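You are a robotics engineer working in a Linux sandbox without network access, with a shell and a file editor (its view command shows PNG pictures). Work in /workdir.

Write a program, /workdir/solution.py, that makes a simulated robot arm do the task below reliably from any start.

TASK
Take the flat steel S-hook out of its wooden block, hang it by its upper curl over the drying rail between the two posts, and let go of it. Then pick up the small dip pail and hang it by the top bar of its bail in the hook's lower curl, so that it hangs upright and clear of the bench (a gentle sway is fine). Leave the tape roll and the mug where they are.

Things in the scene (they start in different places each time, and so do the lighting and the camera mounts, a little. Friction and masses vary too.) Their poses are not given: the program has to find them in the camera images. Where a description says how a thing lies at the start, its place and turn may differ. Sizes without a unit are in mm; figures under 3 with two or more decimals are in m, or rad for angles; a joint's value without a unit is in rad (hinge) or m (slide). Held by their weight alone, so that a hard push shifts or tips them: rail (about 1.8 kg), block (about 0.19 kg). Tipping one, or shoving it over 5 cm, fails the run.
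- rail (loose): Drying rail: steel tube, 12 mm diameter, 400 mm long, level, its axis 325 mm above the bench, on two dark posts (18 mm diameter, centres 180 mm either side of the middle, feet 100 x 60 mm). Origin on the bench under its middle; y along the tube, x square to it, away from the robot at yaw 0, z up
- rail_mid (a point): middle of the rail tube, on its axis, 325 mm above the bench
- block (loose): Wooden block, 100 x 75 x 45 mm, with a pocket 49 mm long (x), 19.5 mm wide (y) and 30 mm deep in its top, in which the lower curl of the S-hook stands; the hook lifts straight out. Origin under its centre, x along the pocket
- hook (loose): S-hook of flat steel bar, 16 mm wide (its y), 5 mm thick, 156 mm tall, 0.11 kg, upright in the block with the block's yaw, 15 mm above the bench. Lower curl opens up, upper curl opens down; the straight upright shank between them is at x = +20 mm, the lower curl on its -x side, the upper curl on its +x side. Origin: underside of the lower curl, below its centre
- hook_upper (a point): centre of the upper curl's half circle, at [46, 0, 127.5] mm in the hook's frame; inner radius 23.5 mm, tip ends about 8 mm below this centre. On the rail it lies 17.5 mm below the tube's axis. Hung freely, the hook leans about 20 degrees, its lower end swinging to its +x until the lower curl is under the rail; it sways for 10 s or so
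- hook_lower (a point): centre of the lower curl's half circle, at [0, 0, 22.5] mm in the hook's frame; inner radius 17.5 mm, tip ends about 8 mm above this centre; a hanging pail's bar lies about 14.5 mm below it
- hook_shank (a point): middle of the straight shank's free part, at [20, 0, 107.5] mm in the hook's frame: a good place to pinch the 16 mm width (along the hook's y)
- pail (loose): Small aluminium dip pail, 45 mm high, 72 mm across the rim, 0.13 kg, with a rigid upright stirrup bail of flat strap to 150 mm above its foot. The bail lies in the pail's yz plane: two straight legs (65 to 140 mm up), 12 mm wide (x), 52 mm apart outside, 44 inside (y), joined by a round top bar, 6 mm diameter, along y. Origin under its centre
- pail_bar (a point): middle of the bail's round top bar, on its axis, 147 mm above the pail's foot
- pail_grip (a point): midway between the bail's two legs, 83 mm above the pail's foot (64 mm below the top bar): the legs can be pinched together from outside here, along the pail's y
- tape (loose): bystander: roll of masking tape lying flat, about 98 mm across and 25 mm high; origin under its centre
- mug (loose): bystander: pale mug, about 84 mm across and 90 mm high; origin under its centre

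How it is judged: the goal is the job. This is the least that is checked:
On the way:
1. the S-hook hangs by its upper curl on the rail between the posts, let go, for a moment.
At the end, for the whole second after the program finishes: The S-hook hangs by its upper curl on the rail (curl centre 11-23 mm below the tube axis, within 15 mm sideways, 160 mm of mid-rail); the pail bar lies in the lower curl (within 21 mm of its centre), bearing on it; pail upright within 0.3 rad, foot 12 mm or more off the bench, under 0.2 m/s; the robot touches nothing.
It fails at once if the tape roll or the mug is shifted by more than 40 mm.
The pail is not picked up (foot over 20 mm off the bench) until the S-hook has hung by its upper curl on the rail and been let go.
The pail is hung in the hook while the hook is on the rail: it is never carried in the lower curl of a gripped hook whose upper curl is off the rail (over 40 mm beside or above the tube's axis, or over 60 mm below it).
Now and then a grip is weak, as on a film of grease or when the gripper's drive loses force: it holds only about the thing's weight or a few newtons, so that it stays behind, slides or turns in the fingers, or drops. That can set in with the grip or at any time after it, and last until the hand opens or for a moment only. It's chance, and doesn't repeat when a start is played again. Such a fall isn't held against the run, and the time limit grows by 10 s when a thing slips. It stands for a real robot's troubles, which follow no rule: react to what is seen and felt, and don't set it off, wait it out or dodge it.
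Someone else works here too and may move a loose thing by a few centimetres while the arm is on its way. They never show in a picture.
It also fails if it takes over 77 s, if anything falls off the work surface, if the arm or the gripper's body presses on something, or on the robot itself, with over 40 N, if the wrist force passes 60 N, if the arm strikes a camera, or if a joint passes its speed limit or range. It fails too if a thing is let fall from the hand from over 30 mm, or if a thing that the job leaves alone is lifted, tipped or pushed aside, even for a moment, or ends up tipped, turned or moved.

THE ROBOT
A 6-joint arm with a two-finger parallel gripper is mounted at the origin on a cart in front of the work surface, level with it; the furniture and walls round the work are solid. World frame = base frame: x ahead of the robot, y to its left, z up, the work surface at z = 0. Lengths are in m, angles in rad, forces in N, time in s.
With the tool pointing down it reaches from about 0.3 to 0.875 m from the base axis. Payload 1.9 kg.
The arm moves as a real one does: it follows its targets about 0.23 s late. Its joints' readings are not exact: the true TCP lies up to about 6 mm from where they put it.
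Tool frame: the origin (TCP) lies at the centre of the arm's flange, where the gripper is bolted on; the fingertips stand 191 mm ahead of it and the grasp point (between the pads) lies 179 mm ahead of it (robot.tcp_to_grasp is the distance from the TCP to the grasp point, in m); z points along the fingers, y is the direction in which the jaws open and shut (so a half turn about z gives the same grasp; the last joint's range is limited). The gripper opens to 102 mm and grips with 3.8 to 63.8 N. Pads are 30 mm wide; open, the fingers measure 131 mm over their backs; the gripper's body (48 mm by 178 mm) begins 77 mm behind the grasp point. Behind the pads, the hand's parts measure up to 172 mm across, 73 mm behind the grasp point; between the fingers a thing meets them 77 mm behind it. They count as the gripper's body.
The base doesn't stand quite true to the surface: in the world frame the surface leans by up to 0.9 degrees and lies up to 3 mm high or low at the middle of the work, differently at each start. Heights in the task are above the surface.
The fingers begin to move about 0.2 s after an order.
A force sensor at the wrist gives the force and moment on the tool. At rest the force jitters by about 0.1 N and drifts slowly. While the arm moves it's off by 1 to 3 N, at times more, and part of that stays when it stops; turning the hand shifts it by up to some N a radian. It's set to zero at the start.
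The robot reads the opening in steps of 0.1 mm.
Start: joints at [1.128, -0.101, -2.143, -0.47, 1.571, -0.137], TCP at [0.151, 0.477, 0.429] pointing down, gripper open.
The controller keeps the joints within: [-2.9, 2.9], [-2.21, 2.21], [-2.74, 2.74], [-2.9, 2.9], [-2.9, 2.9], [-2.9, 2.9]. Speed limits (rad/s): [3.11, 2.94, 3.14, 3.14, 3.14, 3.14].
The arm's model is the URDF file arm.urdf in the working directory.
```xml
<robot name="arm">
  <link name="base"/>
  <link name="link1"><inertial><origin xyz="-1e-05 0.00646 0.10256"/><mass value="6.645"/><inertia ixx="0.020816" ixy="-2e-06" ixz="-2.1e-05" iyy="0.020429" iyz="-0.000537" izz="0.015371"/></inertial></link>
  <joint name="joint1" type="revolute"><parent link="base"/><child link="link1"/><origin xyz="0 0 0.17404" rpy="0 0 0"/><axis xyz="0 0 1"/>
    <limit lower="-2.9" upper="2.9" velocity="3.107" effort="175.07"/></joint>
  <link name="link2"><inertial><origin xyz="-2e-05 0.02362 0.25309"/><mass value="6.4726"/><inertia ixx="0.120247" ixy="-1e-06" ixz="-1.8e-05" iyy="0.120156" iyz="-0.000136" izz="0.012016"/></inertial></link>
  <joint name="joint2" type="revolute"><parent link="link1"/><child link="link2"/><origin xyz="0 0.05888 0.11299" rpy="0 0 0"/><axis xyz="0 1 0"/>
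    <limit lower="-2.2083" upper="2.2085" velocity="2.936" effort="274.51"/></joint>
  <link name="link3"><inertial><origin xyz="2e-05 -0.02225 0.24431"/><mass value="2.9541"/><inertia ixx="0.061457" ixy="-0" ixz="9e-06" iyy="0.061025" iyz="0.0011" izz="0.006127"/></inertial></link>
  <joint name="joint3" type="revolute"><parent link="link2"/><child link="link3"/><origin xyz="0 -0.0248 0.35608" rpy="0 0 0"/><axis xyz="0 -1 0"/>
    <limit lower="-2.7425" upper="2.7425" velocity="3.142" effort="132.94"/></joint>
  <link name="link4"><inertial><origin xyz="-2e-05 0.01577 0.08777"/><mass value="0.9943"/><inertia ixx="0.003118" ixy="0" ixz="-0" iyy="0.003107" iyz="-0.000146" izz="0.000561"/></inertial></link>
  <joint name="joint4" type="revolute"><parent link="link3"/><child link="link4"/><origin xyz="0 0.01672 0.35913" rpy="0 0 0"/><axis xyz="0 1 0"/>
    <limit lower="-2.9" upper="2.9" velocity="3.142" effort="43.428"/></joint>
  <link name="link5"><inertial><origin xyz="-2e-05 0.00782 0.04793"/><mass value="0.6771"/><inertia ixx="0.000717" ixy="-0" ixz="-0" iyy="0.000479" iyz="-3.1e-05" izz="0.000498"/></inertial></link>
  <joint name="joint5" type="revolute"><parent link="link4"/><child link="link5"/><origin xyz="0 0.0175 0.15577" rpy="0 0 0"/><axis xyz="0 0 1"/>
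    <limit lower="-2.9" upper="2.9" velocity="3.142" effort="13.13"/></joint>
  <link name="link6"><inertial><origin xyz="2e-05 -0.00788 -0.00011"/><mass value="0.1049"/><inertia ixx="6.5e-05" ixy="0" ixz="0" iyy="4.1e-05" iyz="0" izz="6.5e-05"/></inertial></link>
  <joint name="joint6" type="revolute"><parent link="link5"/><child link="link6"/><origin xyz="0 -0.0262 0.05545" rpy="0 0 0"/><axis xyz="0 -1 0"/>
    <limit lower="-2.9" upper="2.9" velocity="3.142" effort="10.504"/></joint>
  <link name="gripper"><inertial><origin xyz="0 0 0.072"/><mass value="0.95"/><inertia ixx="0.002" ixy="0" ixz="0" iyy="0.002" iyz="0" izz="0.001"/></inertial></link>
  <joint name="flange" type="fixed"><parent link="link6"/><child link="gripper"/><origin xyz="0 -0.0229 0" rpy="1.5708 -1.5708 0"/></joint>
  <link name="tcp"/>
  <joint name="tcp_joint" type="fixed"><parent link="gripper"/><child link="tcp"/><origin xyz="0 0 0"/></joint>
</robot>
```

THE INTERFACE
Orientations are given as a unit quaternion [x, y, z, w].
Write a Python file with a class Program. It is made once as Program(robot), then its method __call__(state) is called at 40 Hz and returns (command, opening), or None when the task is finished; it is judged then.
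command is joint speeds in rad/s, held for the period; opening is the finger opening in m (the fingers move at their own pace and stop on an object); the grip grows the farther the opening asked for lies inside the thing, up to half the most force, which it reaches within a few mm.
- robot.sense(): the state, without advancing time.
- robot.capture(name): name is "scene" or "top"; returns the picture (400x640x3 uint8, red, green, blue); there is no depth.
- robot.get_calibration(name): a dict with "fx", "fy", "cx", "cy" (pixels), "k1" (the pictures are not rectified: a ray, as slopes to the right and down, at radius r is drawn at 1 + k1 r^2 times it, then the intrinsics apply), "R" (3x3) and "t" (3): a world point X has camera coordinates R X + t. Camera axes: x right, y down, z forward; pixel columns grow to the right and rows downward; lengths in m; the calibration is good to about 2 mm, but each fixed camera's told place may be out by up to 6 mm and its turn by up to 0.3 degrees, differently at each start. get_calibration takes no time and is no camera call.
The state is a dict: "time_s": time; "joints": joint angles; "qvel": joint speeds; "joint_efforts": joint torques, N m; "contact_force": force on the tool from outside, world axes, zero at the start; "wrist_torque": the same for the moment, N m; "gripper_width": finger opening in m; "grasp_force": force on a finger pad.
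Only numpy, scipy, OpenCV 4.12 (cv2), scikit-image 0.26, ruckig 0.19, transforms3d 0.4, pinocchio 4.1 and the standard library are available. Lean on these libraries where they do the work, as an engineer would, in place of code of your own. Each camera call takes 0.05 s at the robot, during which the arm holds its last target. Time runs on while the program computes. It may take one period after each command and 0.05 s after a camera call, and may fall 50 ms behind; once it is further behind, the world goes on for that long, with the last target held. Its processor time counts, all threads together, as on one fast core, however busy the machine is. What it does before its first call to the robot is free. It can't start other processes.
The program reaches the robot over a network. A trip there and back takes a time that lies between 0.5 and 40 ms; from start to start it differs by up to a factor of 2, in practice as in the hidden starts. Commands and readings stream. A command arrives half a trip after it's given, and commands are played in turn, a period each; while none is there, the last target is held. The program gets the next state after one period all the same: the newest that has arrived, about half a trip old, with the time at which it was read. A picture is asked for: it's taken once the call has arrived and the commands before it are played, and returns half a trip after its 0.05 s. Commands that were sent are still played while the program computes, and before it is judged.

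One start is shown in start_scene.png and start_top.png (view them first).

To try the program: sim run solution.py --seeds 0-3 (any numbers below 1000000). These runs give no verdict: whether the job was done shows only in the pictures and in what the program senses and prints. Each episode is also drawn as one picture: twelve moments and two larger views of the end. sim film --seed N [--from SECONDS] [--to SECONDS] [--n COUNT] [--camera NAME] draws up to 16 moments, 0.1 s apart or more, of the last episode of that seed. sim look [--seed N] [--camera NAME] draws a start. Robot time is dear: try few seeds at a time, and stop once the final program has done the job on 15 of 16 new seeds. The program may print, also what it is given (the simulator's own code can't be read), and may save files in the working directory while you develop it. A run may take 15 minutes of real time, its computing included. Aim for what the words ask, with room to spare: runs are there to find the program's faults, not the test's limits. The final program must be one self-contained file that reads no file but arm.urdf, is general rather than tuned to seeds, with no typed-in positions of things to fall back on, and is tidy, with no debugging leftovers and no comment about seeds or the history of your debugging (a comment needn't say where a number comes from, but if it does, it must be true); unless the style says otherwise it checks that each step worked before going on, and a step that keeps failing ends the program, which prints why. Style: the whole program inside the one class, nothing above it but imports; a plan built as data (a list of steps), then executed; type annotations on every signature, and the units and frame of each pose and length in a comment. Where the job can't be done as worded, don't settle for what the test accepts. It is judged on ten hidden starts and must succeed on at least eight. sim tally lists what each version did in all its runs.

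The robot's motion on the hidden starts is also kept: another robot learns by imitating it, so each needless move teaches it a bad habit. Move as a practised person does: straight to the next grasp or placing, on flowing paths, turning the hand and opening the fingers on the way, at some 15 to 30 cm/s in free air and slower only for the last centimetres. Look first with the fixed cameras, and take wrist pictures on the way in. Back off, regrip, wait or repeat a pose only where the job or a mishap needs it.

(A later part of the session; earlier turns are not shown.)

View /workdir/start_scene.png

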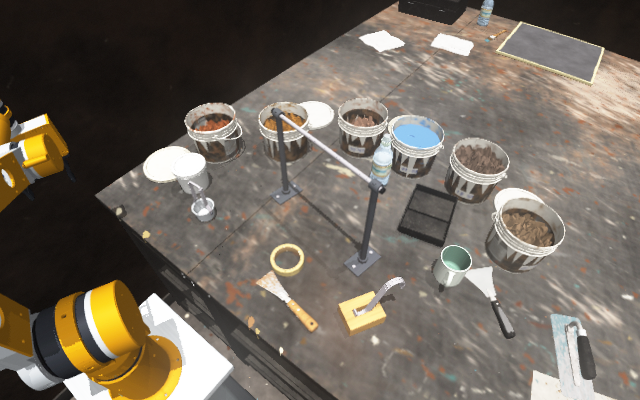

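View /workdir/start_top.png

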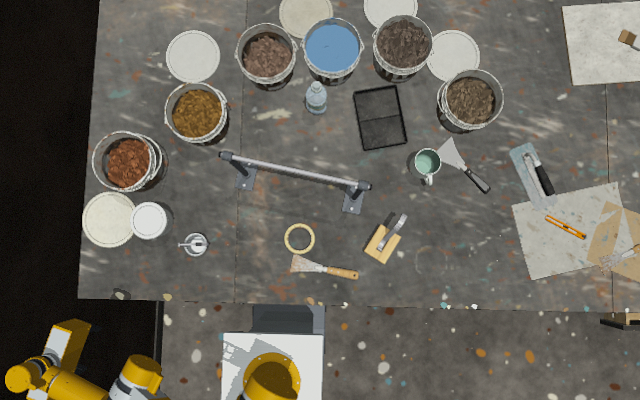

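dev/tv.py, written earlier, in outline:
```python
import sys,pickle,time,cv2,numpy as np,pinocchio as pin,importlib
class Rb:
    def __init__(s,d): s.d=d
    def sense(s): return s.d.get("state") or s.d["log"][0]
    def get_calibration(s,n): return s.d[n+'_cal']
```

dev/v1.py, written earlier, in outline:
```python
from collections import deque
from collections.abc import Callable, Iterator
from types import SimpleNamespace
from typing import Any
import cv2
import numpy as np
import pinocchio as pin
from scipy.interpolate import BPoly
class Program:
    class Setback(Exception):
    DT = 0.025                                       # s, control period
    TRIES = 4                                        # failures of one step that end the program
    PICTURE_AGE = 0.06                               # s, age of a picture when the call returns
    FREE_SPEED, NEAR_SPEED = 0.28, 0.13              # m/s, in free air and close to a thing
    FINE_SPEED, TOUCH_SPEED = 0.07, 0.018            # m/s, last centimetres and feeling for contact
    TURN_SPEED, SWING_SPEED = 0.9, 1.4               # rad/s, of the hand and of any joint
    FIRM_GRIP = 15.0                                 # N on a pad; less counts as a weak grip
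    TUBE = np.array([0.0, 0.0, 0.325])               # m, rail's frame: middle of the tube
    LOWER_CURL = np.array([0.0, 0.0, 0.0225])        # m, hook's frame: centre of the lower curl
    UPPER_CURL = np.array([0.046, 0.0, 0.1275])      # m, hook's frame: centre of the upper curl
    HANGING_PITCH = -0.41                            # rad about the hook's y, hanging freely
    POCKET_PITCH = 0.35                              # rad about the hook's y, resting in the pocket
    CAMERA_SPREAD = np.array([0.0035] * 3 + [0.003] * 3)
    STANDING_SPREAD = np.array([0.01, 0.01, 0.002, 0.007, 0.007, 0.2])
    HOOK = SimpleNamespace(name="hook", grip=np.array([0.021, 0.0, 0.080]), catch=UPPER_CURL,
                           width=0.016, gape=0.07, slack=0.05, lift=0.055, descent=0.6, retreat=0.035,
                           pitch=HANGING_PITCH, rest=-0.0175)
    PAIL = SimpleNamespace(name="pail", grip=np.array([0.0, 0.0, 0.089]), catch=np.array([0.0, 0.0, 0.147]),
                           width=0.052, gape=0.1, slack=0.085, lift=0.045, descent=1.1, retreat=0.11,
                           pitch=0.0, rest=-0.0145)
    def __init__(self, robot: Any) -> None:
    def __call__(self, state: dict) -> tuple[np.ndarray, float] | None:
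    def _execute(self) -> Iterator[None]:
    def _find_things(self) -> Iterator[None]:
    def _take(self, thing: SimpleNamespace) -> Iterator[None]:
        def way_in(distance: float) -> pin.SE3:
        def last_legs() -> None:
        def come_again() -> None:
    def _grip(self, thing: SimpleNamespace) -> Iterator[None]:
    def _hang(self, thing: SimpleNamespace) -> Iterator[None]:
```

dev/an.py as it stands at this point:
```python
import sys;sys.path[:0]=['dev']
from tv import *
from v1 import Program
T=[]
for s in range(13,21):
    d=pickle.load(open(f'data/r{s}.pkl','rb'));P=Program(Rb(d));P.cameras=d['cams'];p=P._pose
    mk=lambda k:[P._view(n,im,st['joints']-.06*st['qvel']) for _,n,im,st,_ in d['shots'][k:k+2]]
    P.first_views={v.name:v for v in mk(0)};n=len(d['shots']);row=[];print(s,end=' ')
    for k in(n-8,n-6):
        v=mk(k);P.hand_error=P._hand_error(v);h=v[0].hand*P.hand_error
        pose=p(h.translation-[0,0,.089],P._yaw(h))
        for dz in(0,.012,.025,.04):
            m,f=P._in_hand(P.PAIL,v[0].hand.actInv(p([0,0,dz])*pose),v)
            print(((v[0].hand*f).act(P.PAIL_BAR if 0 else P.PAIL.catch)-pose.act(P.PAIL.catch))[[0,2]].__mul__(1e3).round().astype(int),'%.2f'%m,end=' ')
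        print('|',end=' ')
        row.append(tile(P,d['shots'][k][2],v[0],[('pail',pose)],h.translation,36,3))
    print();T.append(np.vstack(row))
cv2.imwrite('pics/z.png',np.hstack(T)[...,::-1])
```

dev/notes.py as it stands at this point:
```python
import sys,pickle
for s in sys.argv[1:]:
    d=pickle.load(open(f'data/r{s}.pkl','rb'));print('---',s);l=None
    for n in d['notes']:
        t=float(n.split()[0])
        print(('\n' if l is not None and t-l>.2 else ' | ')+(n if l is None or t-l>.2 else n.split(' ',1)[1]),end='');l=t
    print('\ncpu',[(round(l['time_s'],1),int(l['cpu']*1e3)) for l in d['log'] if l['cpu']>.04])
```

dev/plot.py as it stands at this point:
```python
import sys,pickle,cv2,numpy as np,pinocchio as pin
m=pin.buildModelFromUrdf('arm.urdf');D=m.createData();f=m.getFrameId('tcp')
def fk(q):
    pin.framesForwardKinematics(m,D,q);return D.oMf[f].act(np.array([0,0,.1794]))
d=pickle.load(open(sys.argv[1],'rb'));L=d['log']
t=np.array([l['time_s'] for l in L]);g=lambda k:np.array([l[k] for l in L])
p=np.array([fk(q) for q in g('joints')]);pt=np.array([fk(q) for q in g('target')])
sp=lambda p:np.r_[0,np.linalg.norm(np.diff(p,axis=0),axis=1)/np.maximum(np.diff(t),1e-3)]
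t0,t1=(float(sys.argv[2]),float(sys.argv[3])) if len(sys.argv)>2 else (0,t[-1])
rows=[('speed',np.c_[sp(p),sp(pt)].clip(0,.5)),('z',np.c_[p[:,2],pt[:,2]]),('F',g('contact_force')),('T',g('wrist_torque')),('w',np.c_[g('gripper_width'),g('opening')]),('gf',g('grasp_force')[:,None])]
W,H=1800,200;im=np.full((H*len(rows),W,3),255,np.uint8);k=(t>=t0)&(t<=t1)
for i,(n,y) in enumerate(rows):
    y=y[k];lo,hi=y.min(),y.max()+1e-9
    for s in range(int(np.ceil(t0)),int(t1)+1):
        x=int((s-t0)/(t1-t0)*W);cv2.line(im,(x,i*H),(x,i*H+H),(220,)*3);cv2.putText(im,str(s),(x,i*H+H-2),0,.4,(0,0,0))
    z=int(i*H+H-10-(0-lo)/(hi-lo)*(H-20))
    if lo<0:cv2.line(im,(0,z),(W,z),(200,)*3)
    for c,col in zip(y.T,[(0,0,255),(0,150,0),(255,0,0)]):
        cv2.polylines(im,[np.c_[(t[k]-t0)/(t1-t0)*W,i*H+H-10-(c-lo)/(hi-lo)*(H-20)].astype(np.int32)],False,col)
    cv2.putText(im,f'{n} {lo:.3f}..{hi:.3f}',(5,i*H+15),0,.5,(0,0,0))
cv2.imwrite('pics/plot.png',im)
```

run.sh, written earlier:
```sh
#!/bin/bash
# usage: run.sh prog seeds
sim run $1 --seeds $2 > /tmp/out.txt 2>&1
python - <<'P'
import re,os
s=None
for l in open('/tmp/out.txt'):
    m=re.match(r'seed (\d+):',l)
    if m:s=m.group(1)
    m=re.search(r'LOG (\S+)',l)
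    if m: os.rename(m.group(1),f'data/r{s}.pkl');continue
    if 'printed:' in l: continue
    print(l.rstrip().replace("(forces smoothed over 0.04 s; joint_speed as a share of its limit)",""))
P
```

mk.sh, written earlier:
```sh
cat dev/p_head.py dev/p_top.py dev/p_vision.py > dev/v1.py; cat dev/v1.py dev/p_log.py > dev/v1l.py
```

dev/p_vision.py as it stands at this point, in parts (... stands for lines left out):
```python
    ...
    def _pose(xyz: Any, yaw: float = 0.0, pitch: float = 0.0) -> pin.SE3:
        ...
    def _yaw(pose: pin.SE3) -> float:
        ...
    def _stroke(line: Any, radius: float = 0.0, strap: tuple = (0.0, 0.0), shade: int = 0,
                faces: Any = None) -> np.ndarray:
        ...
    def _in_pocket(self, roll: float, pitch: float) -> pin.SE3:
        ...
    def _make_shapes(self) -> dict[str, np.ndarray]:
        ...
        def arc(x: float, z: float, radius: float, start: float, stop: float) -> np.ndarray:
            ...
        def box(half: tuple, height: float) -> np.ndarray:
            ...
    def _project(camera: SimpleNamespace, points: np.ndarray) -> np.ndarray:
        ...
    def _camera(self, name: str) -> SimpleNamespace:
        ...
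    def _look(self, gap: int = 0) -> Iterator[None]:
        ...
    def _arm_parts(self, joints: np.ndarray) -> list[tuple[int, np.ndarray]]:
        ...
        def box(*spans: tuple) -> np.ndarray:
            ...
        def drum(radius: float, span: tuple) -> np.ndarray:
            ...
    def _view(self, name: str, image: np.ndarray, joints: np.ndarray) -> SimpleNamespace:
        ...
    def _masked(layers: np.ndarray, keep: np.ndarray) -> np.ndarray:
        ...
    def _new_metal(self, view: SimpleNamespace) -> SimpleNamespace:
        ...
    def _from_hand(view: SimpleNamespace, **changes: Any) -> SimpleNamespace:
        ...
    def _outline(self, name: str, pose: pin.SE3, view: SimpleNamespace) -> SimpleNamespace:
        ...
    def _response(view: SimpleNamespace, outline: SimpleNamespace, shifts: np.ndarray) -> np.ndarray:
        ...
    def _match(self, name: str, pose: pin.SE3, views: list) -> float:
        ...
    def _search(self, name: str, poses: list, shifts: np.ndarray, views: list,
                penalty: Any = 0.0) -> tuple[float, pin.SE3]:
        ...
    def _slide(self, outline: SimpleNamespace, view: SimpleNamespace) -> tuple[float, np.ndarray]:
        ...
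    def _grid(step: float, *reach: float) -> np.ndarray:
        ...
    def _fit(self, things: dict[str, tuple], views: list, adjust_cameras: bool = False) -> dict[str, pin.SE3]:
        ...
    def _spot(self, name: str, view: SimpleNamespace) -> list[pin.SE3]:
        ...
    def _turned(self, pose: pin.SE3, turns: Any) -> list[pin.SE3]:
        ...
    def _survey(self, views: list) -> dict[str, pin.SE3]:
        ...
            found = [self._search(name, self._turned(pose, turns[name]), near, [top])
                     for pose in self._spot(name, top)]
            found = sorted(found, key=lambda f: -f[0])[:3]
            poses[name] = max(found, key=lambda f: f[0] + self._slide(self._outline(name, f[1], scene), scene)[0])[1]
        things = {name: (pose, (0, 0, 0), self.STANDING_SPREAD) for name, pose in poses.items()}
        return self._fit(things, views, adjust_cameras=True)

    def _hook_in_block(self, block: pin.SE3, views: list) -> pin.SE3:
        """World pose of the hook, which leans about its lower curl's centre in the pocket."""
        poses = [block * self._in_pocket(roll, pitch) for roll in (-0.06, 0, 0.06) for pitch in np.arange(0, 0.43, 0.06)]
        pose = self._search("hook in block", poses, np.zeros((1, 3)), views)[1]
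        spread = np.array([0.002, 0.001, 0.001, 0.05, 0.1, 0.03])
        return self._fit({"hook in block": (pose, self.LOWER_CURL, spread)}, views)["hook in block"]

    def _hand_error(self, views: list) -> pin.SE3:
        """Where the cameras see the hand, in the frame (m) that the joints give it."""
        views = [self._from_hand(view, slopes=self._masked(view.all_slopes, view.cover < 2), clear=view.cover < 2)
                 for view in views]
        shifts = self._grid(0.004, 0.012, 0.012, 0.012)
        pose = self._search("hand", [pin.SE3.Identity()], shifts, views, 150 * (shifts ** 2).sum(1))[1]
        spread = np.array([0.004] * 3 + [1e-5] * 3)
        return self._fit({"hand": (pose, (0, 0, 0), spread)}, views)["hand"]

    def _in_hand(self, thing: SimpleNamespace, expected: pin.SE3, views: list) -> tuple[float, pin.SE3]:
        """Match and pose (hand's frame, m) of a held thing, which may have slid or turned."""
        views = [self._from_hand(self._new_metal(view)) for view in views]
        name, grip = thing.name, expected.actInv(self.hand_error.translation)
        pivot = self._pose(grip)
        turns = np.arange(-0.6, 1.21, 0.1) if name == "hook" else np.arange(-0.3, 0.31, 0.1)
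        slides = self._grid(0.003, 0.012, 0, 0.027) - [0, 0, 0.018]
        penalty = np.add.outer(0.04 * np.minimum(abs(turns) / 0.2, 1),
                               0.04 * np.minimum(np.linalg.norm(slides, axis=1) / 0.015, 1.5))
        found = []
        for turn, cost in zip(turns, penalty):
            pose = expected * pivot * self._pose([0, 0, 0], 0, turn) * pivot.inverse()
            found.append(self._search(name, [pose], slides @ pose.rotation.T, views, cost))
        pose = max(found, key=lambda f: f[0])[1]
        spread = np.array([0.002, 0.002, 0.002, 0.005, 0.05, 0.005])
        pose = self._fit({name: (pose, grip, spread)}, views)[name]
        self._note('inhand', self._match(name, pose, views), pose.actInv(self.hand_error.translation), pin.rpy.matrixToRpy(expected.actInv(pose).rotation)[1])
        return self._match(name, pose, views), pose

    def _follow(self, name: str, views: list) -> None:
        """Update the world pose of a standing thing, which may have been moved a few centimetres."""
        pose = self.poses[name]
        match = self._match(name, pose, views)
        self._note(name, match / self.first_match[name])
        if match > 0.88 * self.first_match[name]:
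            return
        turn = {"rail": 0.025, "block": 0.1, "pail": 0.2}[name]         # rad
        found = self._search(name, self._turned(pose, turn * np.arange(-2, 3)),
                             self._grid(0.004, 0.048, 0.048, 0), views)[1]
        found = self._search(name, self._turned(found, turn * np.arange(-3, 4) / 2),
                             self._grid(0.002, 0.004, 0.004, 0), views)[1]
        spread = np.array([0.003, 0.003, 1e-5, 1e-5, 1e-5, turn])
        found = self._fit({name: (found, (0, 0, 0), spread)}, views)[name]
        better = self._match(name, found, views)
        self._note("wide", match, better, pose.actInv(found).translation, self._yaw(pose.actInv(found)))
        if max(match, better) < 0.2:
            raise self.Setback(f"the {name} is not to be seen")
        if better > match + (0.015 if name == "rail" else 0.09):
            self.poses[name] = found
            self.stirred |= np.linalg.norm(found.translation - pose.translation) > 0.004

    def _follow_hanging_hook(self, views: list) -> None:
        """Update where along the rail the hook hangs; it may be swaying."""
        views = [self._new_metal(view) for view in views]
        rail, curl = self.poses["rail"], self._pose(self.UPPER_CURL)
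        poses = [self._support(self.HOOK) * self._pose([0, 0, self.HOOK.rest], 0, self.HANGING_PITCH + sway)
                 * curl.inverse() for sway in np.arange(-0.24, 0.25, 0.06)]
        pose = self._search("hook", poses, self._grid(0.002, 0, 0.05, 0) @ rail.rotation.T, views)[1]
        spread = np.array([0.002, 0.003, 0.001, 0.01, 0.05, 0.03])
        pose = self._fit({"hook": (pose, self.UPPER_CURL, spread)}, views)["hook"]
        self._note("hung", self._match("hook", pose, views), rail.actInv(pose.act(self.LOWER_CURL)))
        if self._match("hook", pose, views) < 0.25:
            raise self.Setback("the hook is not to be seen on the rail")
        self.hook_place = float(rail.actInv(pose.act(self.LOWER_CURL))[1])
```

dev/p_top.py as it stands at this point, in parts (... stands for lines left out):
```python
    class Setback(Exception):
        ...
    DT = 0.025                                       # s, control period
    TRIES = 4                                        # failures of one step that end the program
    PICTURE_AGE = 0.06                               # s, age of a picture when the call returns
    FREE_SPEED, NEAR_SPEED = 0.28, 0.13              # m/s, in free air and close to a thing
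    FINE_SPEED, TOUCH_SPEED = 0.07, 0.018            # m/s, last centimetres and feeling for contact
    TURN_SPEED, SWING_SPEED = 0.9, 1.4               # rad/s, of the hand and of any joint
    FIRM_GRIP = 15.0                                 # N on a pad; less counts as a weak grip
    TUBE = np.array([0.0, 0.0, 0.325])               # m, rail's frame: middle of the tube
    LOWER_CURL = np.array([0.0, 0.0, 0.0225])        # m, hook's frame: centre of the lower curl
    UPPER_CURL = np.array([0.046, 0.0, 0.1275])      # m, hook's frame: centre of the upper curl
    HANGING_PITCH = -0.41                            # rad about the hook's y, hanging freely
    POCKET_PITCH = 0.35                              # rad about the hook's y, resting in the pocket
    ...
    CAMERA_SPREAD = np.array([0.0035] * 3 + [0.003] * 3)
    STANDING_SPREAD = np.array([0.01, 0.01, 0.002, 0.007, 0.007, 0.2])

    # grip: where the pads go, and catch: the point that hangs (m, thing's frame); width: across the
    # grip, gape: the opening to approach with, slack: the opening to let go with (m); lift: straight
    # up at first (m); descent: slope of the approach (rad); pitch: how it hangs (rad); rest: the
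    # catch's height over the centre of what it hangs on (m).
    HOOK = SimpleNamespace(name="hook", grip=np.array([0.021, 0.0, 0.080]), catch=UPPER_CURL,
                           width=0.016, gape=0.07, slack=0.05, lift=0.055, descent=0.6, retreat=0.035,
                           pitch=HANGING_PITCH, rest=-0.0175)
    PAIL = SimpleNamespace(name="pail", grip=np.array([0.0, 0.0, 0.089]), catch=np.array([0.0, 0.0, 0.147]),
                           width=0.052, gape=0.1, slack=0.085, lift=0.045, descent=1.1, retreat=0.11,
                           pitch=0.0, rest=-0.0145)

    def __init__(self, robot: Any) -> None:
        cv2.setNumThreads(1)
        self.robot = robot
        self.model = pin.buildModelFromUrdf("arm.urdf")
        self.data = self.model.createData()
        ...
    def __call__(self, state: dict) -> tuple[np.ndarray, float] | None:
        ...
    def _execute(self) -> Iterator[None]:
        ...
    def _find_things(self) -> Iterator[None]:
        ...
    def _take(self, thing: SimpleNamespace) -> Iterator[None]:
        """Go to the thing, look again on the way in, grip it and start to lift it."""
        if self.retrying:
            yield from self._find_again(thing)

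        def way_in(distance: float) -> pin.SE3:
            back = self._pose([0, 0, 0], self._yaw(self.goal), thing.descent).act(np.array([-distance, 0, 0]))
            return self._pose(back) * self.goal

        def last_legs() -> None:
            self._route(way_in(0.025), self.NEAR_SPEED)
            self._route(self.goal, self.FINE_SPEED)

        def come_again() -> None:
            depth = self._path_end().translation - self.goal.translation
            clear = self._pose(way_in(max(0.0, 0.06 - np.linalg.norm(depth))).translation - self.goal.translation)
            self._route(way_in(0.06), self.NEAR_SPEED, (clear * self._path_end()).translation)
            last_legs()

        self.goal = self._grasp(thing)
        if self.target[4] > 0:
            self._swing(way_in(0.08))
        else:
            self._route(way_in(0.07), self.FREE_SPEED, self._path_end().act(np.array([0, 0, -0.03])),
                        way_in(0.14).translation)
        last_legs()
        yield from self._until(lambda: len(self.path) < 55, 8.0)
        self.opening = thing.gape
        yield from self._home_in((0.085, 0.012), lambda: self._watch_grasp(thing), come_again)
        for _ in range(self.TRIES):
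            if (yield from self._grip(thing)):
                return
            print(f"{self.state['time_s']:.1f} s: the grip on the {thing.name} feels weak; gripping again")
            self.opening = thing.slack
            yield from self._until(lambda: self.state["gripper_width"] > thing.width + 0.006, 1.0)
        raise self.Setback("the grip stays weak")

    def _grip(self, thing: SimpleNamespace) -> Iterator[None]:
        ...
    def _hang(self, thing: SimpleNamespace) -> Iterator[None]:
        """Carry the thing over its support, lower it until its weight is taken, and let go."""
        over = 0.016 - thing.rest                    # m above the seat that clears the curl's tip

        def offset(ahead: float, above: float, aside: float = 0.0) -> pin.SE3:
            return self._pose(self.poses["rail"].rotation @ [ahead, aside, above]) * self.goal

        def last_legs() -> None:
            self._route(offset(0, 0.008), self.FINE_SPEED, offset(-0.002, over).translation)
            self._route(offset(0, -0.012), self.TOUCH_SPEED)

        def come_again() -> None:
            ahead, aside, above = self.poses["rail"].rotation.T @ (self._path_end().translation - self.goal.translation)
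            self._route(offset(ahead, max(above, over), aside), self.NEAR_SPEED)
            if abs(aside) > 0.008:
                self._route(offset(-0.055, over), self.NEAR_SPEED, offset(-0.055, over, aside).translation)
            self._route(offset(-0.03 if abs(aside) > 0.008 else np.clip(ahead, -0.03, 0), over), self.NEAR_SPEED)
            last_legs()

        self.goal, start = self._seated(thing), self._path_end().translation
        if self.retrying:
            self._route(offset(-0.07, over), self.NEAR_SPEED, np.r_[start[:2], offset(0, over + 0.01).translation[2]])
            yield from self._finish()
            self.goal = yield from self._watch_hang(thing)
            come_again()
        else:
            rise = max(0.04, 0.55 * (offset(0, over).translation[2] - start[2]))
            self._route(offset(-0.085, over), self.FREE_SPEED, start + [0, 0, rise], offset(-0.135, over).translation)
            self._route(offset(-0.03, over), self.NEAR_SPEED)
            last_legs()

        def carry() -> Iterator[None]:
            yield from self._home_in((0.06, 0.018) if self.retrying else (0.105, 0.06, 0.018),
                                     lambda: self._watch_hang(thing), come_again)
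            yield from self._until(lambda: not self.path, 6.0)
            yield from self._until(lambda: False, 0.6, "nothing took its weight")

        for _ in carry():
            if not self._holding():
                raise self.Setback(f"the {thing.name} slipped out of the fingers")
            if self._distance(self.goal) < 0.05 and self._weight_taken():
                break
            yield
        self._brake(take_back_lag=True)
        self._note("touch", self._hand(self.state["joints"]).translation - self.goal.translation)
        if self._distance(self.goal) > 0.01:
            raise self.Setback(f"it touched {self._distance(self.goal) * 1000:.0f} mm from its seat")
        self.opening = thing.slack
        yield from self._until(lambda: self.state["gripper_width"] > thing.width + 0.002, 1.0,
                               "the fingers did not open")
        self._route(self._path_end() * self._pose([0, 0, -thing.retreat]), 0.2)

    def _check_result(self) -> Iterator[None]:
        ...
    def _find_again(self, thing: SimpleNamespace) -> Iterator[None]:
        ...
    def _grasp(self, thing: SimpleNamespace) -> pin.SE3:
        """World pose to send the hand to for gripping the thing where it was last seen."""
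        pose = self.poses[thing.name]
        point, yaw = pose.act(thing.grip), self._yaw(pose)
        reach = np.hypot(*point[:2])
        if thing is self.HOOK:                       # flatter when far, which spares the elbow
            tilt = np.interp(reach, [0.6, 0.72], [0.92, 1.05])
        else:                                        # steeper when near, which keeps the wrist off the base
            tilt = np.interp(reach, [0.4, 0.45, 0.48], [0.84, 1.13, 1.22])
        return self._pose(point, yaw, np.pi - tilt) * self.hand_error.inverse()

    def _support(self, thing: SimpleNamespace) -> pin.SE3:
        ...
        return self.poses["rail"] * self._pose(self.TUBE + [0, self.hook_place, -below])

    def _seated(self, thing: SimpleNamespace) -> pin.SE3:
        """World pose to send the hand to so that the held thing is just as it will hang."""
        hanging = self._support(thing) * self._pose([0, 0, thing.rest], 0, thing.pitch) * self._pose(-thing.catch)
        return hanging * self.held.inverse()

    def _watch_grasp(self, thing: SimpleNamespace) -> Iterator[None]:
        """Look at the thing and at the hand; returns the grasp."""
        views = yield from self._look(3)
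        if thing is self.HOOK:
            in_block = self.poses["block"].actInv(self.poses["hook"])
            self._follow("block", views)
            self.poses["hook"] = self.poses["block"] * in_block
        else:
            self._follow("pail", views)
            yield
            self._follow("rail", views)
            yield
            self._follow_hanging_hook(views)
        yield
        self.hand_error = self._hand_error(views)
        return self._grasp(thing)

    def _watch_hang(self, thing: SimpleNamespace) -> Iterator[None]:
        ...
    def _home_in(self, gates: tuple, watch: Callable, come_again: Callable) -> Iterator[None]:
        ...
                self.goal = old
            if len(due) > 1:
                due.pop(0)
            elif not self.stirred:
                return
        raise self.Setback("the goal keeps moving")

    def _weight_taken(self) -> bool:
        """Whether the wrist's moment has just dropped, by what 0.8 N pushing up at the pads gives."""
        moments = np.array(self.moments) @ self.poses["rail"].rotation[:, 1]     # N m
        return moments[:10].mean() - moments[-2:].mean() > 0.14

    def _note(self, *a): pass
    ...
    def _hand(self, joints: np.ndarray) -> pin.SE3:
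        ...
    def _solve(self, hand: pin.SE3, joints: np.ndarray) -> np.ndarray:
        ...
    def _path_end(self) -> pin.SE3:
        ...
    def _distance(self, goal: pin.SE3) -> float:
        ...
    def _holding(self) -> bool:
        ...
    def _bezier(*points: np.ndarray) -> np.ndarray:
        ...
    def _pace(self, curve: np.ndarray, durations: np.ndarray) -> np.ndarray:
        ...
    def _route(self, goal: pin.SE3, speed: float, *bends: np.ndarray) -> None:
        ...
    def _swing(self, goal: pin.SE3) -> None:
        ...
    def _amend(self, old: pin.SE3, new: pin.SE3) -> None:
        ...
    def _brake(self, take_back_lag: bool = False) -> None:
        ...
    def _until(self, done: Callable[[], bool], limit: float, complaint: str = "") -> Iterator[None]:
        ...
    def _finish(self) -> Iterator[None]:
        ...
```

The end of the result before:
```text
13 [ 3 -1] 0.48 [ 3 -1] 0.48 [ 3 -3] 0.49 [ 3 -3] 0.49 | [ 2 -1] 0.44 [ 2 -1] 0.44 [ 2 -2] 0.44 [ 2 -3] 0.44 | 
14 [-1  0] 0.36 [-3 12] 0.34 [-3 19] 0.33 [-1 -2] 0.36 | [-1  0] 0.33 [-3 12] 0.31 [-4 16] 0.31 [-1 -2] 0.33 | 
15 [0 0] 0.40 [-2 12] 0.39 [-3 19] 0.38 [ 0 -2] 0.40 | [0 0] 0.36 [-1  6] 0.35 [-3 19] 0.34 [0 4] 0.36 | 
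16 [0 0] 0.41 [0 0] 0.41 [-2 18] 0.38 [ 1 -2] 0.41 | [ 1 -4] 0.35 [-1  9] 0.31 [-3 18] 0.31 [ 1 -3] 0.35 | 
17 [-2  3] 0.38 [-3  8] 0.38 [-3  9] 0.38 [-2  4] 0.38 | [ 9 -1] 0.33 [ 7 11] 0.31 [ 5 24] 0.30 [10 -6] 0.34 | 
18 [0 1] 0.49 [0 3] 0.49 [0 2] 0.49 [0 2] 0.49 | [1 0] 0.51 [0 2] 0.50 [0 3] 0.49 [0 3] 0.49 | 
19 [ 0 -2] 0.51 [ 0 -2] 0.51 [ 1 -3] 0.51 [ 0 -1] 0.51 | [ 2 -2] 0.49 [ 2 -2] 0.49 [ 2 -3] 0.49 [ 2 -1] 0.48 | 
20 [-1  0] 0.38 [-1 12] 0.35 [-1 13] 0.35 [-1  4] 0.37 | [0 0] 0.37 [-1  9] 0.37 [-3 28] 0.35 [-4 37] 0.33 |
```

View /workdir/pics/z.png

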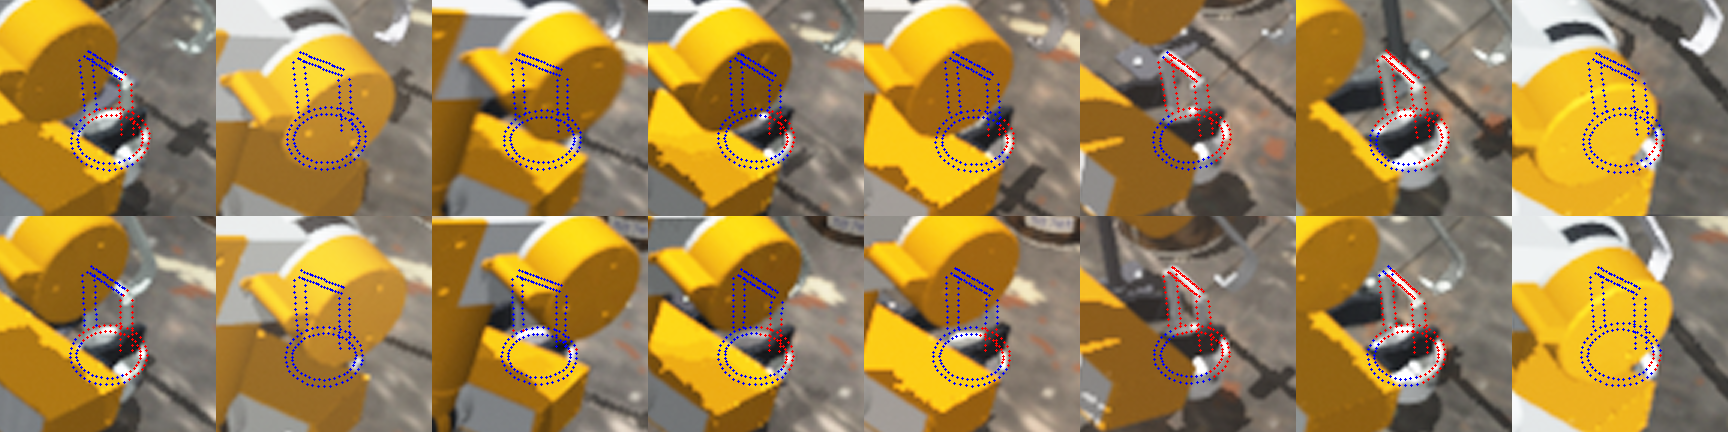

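```bash
cd /workdir; cat > dev/an.py <<'E'
import sys;sys.path[:0]=['dev']
from tv import *
from v1 import Program
for tilt in (50,60,70,78,84,90):
  print(tilt,end=' ')
  for s in range(9,21):
    d=pickle.load(open(f'data/r{s}.pkl','rb'));P=Program(Rb(d));P.cameras=d['cams'];p=P._pose;o=[]
    for x in(-.095,-.05):
        pail=d['poses']['rail']*p([x,0,.068]);q=P._solve(pail*p([0,0,.089],0,np.pi-np.radians(tilt)),np.array([0,.5,-1.6,1.7,-1.57,0]))
        v=P._view('scene',d['shots'][0][2],q);o.append(int(P._outline('pail',pail,v).clear.mean()*100))
    print('%3d/%-3d'%tuple(o),end=' ')
  print()
E
python dev/an.py
```

```text
50  71/64   40/34   63/52   67/60   50/38   17/17   14/14   42/34   38/34   71/64   75/68   36/31  
60  78/76   39/60   56/57   73/73   42/43   18/31   13/18   36/56   38/56   78/76   80/77   11/30  
70  84/78   30/30   61/56   76/68   36/32    0/1     0/2    30/30   27/27   82/81   86/81   10/10  
78  92/88   64/43   89/86   90/86   77/59   40/0     0/0    61/40   61/39   92/86   97/90   77/56  
84 100/98   89/77  100/96  100/94   89/85   81/69   64/34   86/76   86/76  100/93  100/98   89/85  
90 100/100  96/89  100/100 100/100 100/94   90/86   84/78   94/89   92/88  100/100 100/100 100/93
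```

```bash
cd /workdir; python - <<'E'
s=open('dev/p_vision.py').read()
s=s.replace('''        if max(match, better) < 0.2:
            raise self.Setback(f"the {name} is not to be seen")
''','''        if name == "rail" and max(match, better) < 0.72 * self.first_match[name]:
            self.stirred = True                      # the two pictures disagree: it is sliding
            return
        if max(match, better) < 0.2:
            raise self.Setback(f"the {name} is not to be seen")
''')
s=s.replace('''        return self._fit({"hand": (pose, (0, 0, 0), spread)}, views)["hand"]''','''        shift = self._fit({"hand": (pose, (0, 0, 0), spread)}, views)["hand"].translation
        up = views[0].hand.rotation[2]               # height is seen less well than the joints give it
        return self._pose(shift - up * (shift @ up))''')
s=s.replace("np.arange(-0.6, 1.21, 0.1)","np.arange(-0.5, 0.71, 0.1)")
s=s.replace('''        return self._match(name, pose, views), pose
''','''        if self._match(name, pose, views) < 0.25:
            return expected
        if abs(pin.log3(expected.rotation.T @ pose.rotation)[1]) > 0.12:
            return pose
        return self._pose(pose.act(thing.catch) - expected.act(thing.catch)) * expected
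''').replace('''views: list) -> tuple[float, pin.SE3]:
        """Match and pose (hand's frame, m) of a held thing, which may have slid or turned."""''','''views: list) -> pin.SE3:
        """Pose (m, hand's frame) of a held thing, which may have slid or turned in the fingers."""''')
s=s.replace("float(rail.actInv(pose.act(self.LOWER_CURL))[1])","float(rail.actInv(pose.act(self.UPPER_CURL))[1])")
open('dev/p_vision.py','w').write(s)

s=open('dev/p_top.py').read()
s=s.replace("[0.4, 0.45, 0.48], [0.84, 1.13, 1.22]","[0.4, 0.445, 0.465], [0.84, 1.08, 1.5]").replace("gape=0.1, slack=0.085","gape=0.09, slack=0.08")
s=s.replace("# steeper when near, which keeps the wrist off the base","# level keeps it in view; when near, steeper clears the base")
s=s.replace("rest=-0.0175)","rest=-0.0175, over=0.034)").replace("rest=-0.0145)","rest=-0.0145, over=0.035)")
s=s.replace("over = 0.016 - thing.rest                    # m above the seat that clears the curl's tip","over = thing.over")
a=s.index("    def _watch_grasp"); b=s.index("    def _weight_taken")
s=s[:a]+'''    def _watch_grasp(self, thing: SimpleNamespace, first: bool, last: bool) -> Iterator[None]:
        """Look at the thing and, the first time, at the hand and the rail. Returns the grasp."""
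        views = yield from self._look(0 if last else 3)
        if thing is self.HOOK:
            in_block = self.poses["block"].actInv(self.poses["hook"])
            self._follow("block", views)
            self.poses["hook"] = self.poses["block"] * in_block
        else:
            self._follow("pail", views)
        if first:
            yield
            self.hand_error = self._hand_error(views)
        if first and thing is self.PAIL:
            yield
            self._follow("rail", views)
            yield
            self._follow_hanging_hook(views)
        return self._grasp(thing)

    def _watch_hang(self, thing: SimpleNamespace, first: bool, last: bool) -> Iterator[None]:
        """Look at the support and, but for the last time, at the held thing. Returns the seat."""
        views = yield from self._look(0 if last else 3)
        place = self._support(self.HOOK).translation
        self._follow("rail", views)
        self.hook_place = float(np.clip(self.poses["rail"].actInv(place)[1], -0.08, 0.08))
        if thing is self.PAIL and (first or self.stirred):
            yield
            self._follow_hanging_hook(views)
        if first:
            yield
            error = self._hand_error(views)
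            self.held, self.hand_error = error * self.hand_error.actInv(self.held), error
        if not last:
            yield
            self.held = self._in_hand(thing, self.held, views)
        return self._seated(thing)

    def _home_in(self, thing: SimpleNamespace, gates: tuple, watch: Callable, come_again: Callable) -> Iterator[None]:
        """Follow the path, and look each time the hand comes within a gate (m) of the goal.

        A small change of the goal is blended into the path; after a large one the hand lines up
        afresh. A thing seen to have moved may be moving still, so it gets another look.
        """
        gate = 0
        for count in range(len(gates) + 2 * self.TRIES):
            yield from self._until(lambda: self._distance(self.goal) < gates[gate], 8.0, "the hand did not arrive")
            self.stirred, last = False, gate == len(gates) - 1
            old, self.goal = self.goal, (yield from watch(thing, count == 0, last))
            change = np.linalg.norm(self.goal.translation - old.translation)
            if change > (0.008 if last else 0.018):
                self._brake()
                come_again()
                yield from self._until(lambda: False, 0.3)
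            elif change > 0.002:
                self._amend(old, self.goal)
            else:
                self.goal = old
            if not self.stirred:
                gate += 1
            if gate == len(gates):
                return
        raise self.Setback("things keep moving")

'''+s[b:]
s=s.replace("self._home_in((0.085, 0.012), lambda: self._watch_grasp(thing), come_again)","self._home_in(thing, (0.085, 0.014), self._watch_grasp, come_again)")
s=s.replace('''self._home_in((0.06, 0.018) if self.retrying else (0.105, 0.06, 0.018),
                                     lambda: self._watch_hang(thing), come_again)''','''self._home_in(thing, (0.105, 0.06, 0.02)[2 * self.retrying:], self._watch_hang, come_again)''')
s=s.replace('''            self._route(offset(-0.07, over), self.NEAR_SPEED, np.r_[start[:2], offset(0, over + 0.01).translation[2]])
            yield from self._finish()
            self.goal = yield from self._watch_hang(thing)
''','''            above = np.r_[start[:2], offset(0, over).translation[2]]
            if thing is self.HOOK and start[2] > self.goal.translation[2]:
                self._route(pin.SE3(self.goal.rotation, above), self.NEAR_SPEED)
            else:
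                self._route(offset(-0.09, over), self.NEAR_SPEED, above)
            yield from self._finish()
            self.goal = yield from self._watch_hang(thing, True, False)
''')
s=s.replace('''        if self._distance(self.goal) > 0.01:''','''        if self.stirred:
            raise self.Setback("the rail was moved")
        if self._distance(self.goal) > 0.011:''')
s=s.replace("watch(thing, count == 0, last)","watch(thing, count == 0 and not last, last)")
open('dev/p_top.py','w').write(s)
E
sh dev/mk.sh; dev/run.sh dev/v1l.py 20-27 | grep -v drawn; python dev/notes.py $(seq 20 27) | grep -v ^cpu | cut -c1-230; python dev/plot.py data/r22.pkl
```

View /workdir/pics/plot.png

```text
seed 20: ran (21.92 s, 0.65 s of it while the program computed)
  peaks : {'wrist_N': 9.01, 'joint_speed': 0.43}; upsets: ['rail was moved 26 mm at 9.3 s']
    The hook hangs on the rail and the pail hangs in the hook.
seed 21: ran (20.17 s, 0.53 s of it while the program computed)
  peaks : {'wrist_N': 6.81, 'joint_speed': 0.45}
    The hook hangs on the rail and the pail hangs in the hook.
seed 22: ran (20.42 s, 0.62 s of it while the program computed)
  peaks : {'wrist_N': 7.53, 'joint_speed': 0.45}
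    The hook hangs on the rail and the pail hangs in the hook.
seed 23: ran (20.48 s, 0.47 s of it while the program computed)
  peaks : {'wrist_N': 8.1, 'joint_speed': 0.44}; upsets: ['rail was moved 27 mm at 4.3 s']
    The hook hangs on the rail and the pail hangs in the hook.
seed 24: ran (24.81 s, 0.52 s of it while the program computed)
  peaks : {'wrist_N': 10.15, 'joint_speed': 0.44}; upsets: ['rail was moved 35 mm at 10.3 s']
    6.5 s: the grip on the hook feels weak; gripping again
    10.6 s: could not hang the hook: the rail was moved
    12.0 s: could not hang the hook: the rail was moved
    The hook hangs on the rail and the pail hangs in the hook.
seed 25: ran (20.57 s, 0.44 s of it while the program computed)
  peaks : {'wrist_N': 9.8, 'joint_speed': 0.45}
    The hook hangs on the rail and the pail hangs in the hook.
seed 26: ran (19.62 s, 0.42 s of it while the program computed)
  peaks : {'wrist_N': 8.03, 'joint_speed': 0.43}
    The hook hangs on the rail and the pail hangs in the hook.
seed 27: ran (20.31 s, 0.47 s of it while the program computed)
  peaks : {'wrist_N': 9.06, 'joint_speed': 0.41}; upsets: ['rail was moved 32 mm at 7.6 s']
    The hook hangs on the rail and the pail hangs in the hook.
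8 run
--- 20
 | 4.80 block 0.86 | wide 0.58 0.58 [3 0 0] -0.01 | hand [1 0 0] at [ 492 -400  125]
5.50 block 0.69 | wide 0.47 0.47 [0 1 0] -0.01
8.53 rail 1.04 | hand [-1  0  0] at [550 -86 290] | inhand 0.73 [23 -1 81] -0.01
9.07 rail 1.02 | inhand 0.65 [23 -2 81] 0.00
9.70 rail -0.07 | wide -0.03 0.52 [-21  15   0] 0.00
10.95 rail 0.98
11.60 touch [0 0 2]
13.77 pail 1.06 | hand [0 2 0] at [479 192 141] | rail 0.90 | hung 0.69 [  8 -16 193]
14.32 pail 0.97
16.90 rail 0.90 | hung 0.69 [ 12 -16 193] | hand [3 0 0] at [535 -70 159] | inhand 0.55 [-2  0 94] 0.00
17.34 rail 0.92 | inhand 0.53 [-1  0 92] 0.00
18.08 rail 1.02
19.01 touch [ 1  0 -3]
20.43 final 0.60 0.44 [  3 -16  31]
--- 21
 | 4.38 block 0.96 | hand [5 7 0] at [ 449 -279  126]
5.04 block 0.82 | wide 0.55 0.57 [ 2 -2  0] 0.03
7.81 rail 0.99 | hand [5 8 0] at [548 -66 288] | inhand 0.60 [23 -3 82] 0.02
8.28 rail 0.96 | inhand 0.58 [22 -4 82] 0.01
8.97 rail 0.94
9.96 touch [ 1  0 -4]
12.12 pail 0.91 | hand [ 6 13  0] at [468 197 143] | rail 0.97 | hung 0.53 [  3  -3 193]
12.68 pail 0.85 | wide 0.42 0.41 [ 0 -1  0] 0.02
15.27 rail 0.97 | hung 0.54 [  3  -3 193] | hand [7 9 0] at [548 -58 160] | inhand 0.49 [ 1  0 87] -0.02
15.84 rail 0.97 | inhand 0.46 [ 0  0 88] -0.00
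16.41 rail 0.95
17.23 touch [1 0 0]
18.68 final 0.48 0.31 [-3 -2 31]
--- 22
 | 4.58 block 0.87 | wide 0.55 0.60 [ 0 -2  0] 0.03 | hand [-1  5  0] at [ 504 -320  127]
5.31 block 0.72 | wide 0.46 0.51 [ 2 -4  0] 0.04
8.19 rail 0.98 | hand [-2  5  0] at [610 -50 288] | inhand 0.59 [21 -1 81] 0.03
8.72 rail 1.00 | inhand 0.45 [20 -2 82] 0.02
9.33 rail 0.98
10.18 touch [ 0  0 -1]
12.39 pail 0.84 | wide 0.39 0.41 [0 1 0] 0.01 | hand [1 7 0] at [433 169 144] | rail 0.97 | hung 0.55 [  5   1 193]
12.98 pail 0.94
15.54 rail 0.97 | hung 0.55 [  4   1 193] | hand [0 7 0] at [619 -43 156] | inhand 0.57 [-3  0 90] 0.02
15.97 rail 0.97 | inhand 0.50 [-3  0 90] 0.01
16.65 rail 0.99
17.50 touch [ 0  0 -1]
18.93 final 0.56 0.40 [-3  0 31]
--- 23
 | 4.33 block 0.96 | hand [1 3 0] at [ 473 -238  125]
4.94 block 0.73 | wide 0.49 0.50 [ 1 -2  0] 0.03
7.64 rail 0.13 | wide 0.08 0.52 [18 20  0] -0.00 | hand [2 3 0] at [589 -52 289] | inhand 0.65 [24 -1 81] 0.00
8.24 rail 0.92 | inhand 0.61 [24 -1 81] 0.01
8.68 rail 0.92 | inhand 0.54 [24 -2 82] 0.00
9.32 rail 0.91
10.12 touch [1 0 0]
12.40 pail 0.99 | hand [2 7 0] at [460 202 142] | rail 0.87 | wide 0.50 0.50 [0 0 0] -0.00 | hung 0.64 [  2 -20 193]
12.96 pail 0.91
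15.63 rail 0.87 | wide 0.50 0.50 [0 0 0] -0.00 | hung 0.64 [  5 -20 193] | hand [2 4 0] at [614 -48 159] | inhand 0.54 [-1  0 89] 0.01
16.14 rail 0.88 | inhand 0.53 [-1  0 90] 0.01
16.77 rail 0.92
17.54 touch [1 0 1]
18.99 final 0.62 0.43 [  0 -20  31]
--- 24
 | 4.30 block 0.91 | hand [-4  8  0] at [ 476 -270  122]
4.94 block 0.82 | wide 0.53 0.53 [-1 -1  0] 0.01
9.35 rail 0.99 | hand [-2  9  0] at [586 -50 294] | inhand 0.51 [22 -1 84] 0.00
9.77 rail 0.96 | inhand 0.44 [22 -2 84] -0.02
10.47 rail -0.19 | wide -0.13 0.64 [-17 -30   0] 0.00 | touch [15  3 12]
11.45 rail 0.49 | wide 0.33 0.64 [5 1 0] -0.00 | hand [-4 10  0] at [658 -39 292] | inhand 0.34 [25 -1 87] -0.01
12.03 touch [ 6  2 32]
12.65 rail 0.54 | wide 0.37 0.63 [-5 -1  0] -0.00 | hand [-4 10  0] at [648 -42 296] | inhand 0.35 [25 -1 90] -0.00
13.56 rail 0.93
14.65 touch [ 0  0 -6]
16.91 pail 0.95 | hand [-3 12  0] at [408 197 142] | rail 0.94 | hung 0.47 [  0  30 194]
17.47 pail 0.91
20.12 rail 0.95 | hung 0.48 [  1  30 194] | hand [-3  9  0] at [571 -52 158] | inhand 0.55 [-3 -1 89] 0.02
20.54 rail 0.93 | inhand 0.50 [-2 -1 88] 0.01
21.20 rail 0.94
21.92 touch [1 0 1]
23.34 final 0.59 0.41 [ 0 30 31]
--- 25
 | 4.63 block 0.98 | hand [-1  0  0] at [ 388 -343  131]
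5.34 block 0.72 | wide 0.46 0.48 [2 0 0] 0.01
8.04 rail 1.00 | hand [-3  0  0] at [ 505 -153  288] | inhand 0.63 [20  0 79] -0.00
8.56 rail 0.96 | inhand 0.60 [21  0 79] 0.00
9.19 rail 0.94
9.96 touch [0 0 0]
12.22 pail 0.95 | hand [-2  3  0] at [453 160 142] | rail 0.95 | hung 0.60 [  1   0 193]
12.78 pail 0.93
15.53 rail 0.96 | hung 0.60 [  1   0 193] | hand [0 1 0] at [ 514 -142  158] | inhand 0.52 [-2  0 90] 0.01
15.97 rail 0.96 | inhand 0.52 [-2 -2 94] 0.01
16.61 rail 0.94
17.65 touch [ 1  0 -4]
19.07 final 0.59 0.38 [-3 -2 31]
--- 26
 | 4.47 block 0.95 | hand [-3 12  0] at [ 481 -321  123]
5.14 block 0.61 | wide 0.41 0.23 [ 65 -13   0] -0.34
8.14 rail 0.98 | hand [-3  9  0] at [608 -39 294] | inhand 0.57 [22  0 82] 0.02
8.59 rail 1.00 | inhand 0.46 [24  0 79] 0.01
9.23 rail 0.98
9.96 touch [1 0 1]
12.02 pail 0.98 | hand [-1 11  0] at [438  96 144] | rail 0.98 | hung 0.54 [  4   2 193]
12.57 pail 0.93
14.90 rail 0.98 | hung 0.55 [  4   2 193] | hand [-4 10  0] at [610 -34 156] | inhand 0.51 [-1  0 87] 0.01
15.38 rail 0.99 | inhand 0.43 [-2 -1 89] 0.00
15.95 rail 1.00
16.69 touch [1 0 1]
18.14 final 0.53 0.38 [ 0  2 31]
--- 27
 | 4.53 block 0.95 | hand [3 4 0] at [ 526 -330  122]
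5.12 block 0.79 | wide 0.55 0.55 [0 0 0] -0.00
8.02 rail 0.03 | wide 0.02 0.64 [-28  16   0] -0.00 | hand [2 3 0] at [562 -69 289] | inhand 0.63 [24 -2 81] 0.02
8.57 rail 0.98 | inhand 0.60 [24 -2 82] 0.00 | rail 0.98 | inhand 0.59 [24 -2 83] -0.00
9.35 rail 0.99
10.09 touch [1 0 1]
12.22 pail 0.91 | hand [4 6 0] at [492 209 143] | rail 1.00 | hung 0.63 [  2 -15 193]
12.79 pail 0.92
15.38 rail 1.00 | hung 0.63 [  2 -15 193] | hand [5 4 0] at [543 -49 159] | inhand 0.52 [-1  0 88] 0.01
15.84 rail 1.00 | inhand 0.54 [-2  0 90] 0.00
16.45 rail 0.98
17.37 touch [ 1  0 -2]
18.82 final 0.57 0.36 [  0 -15  31]
```

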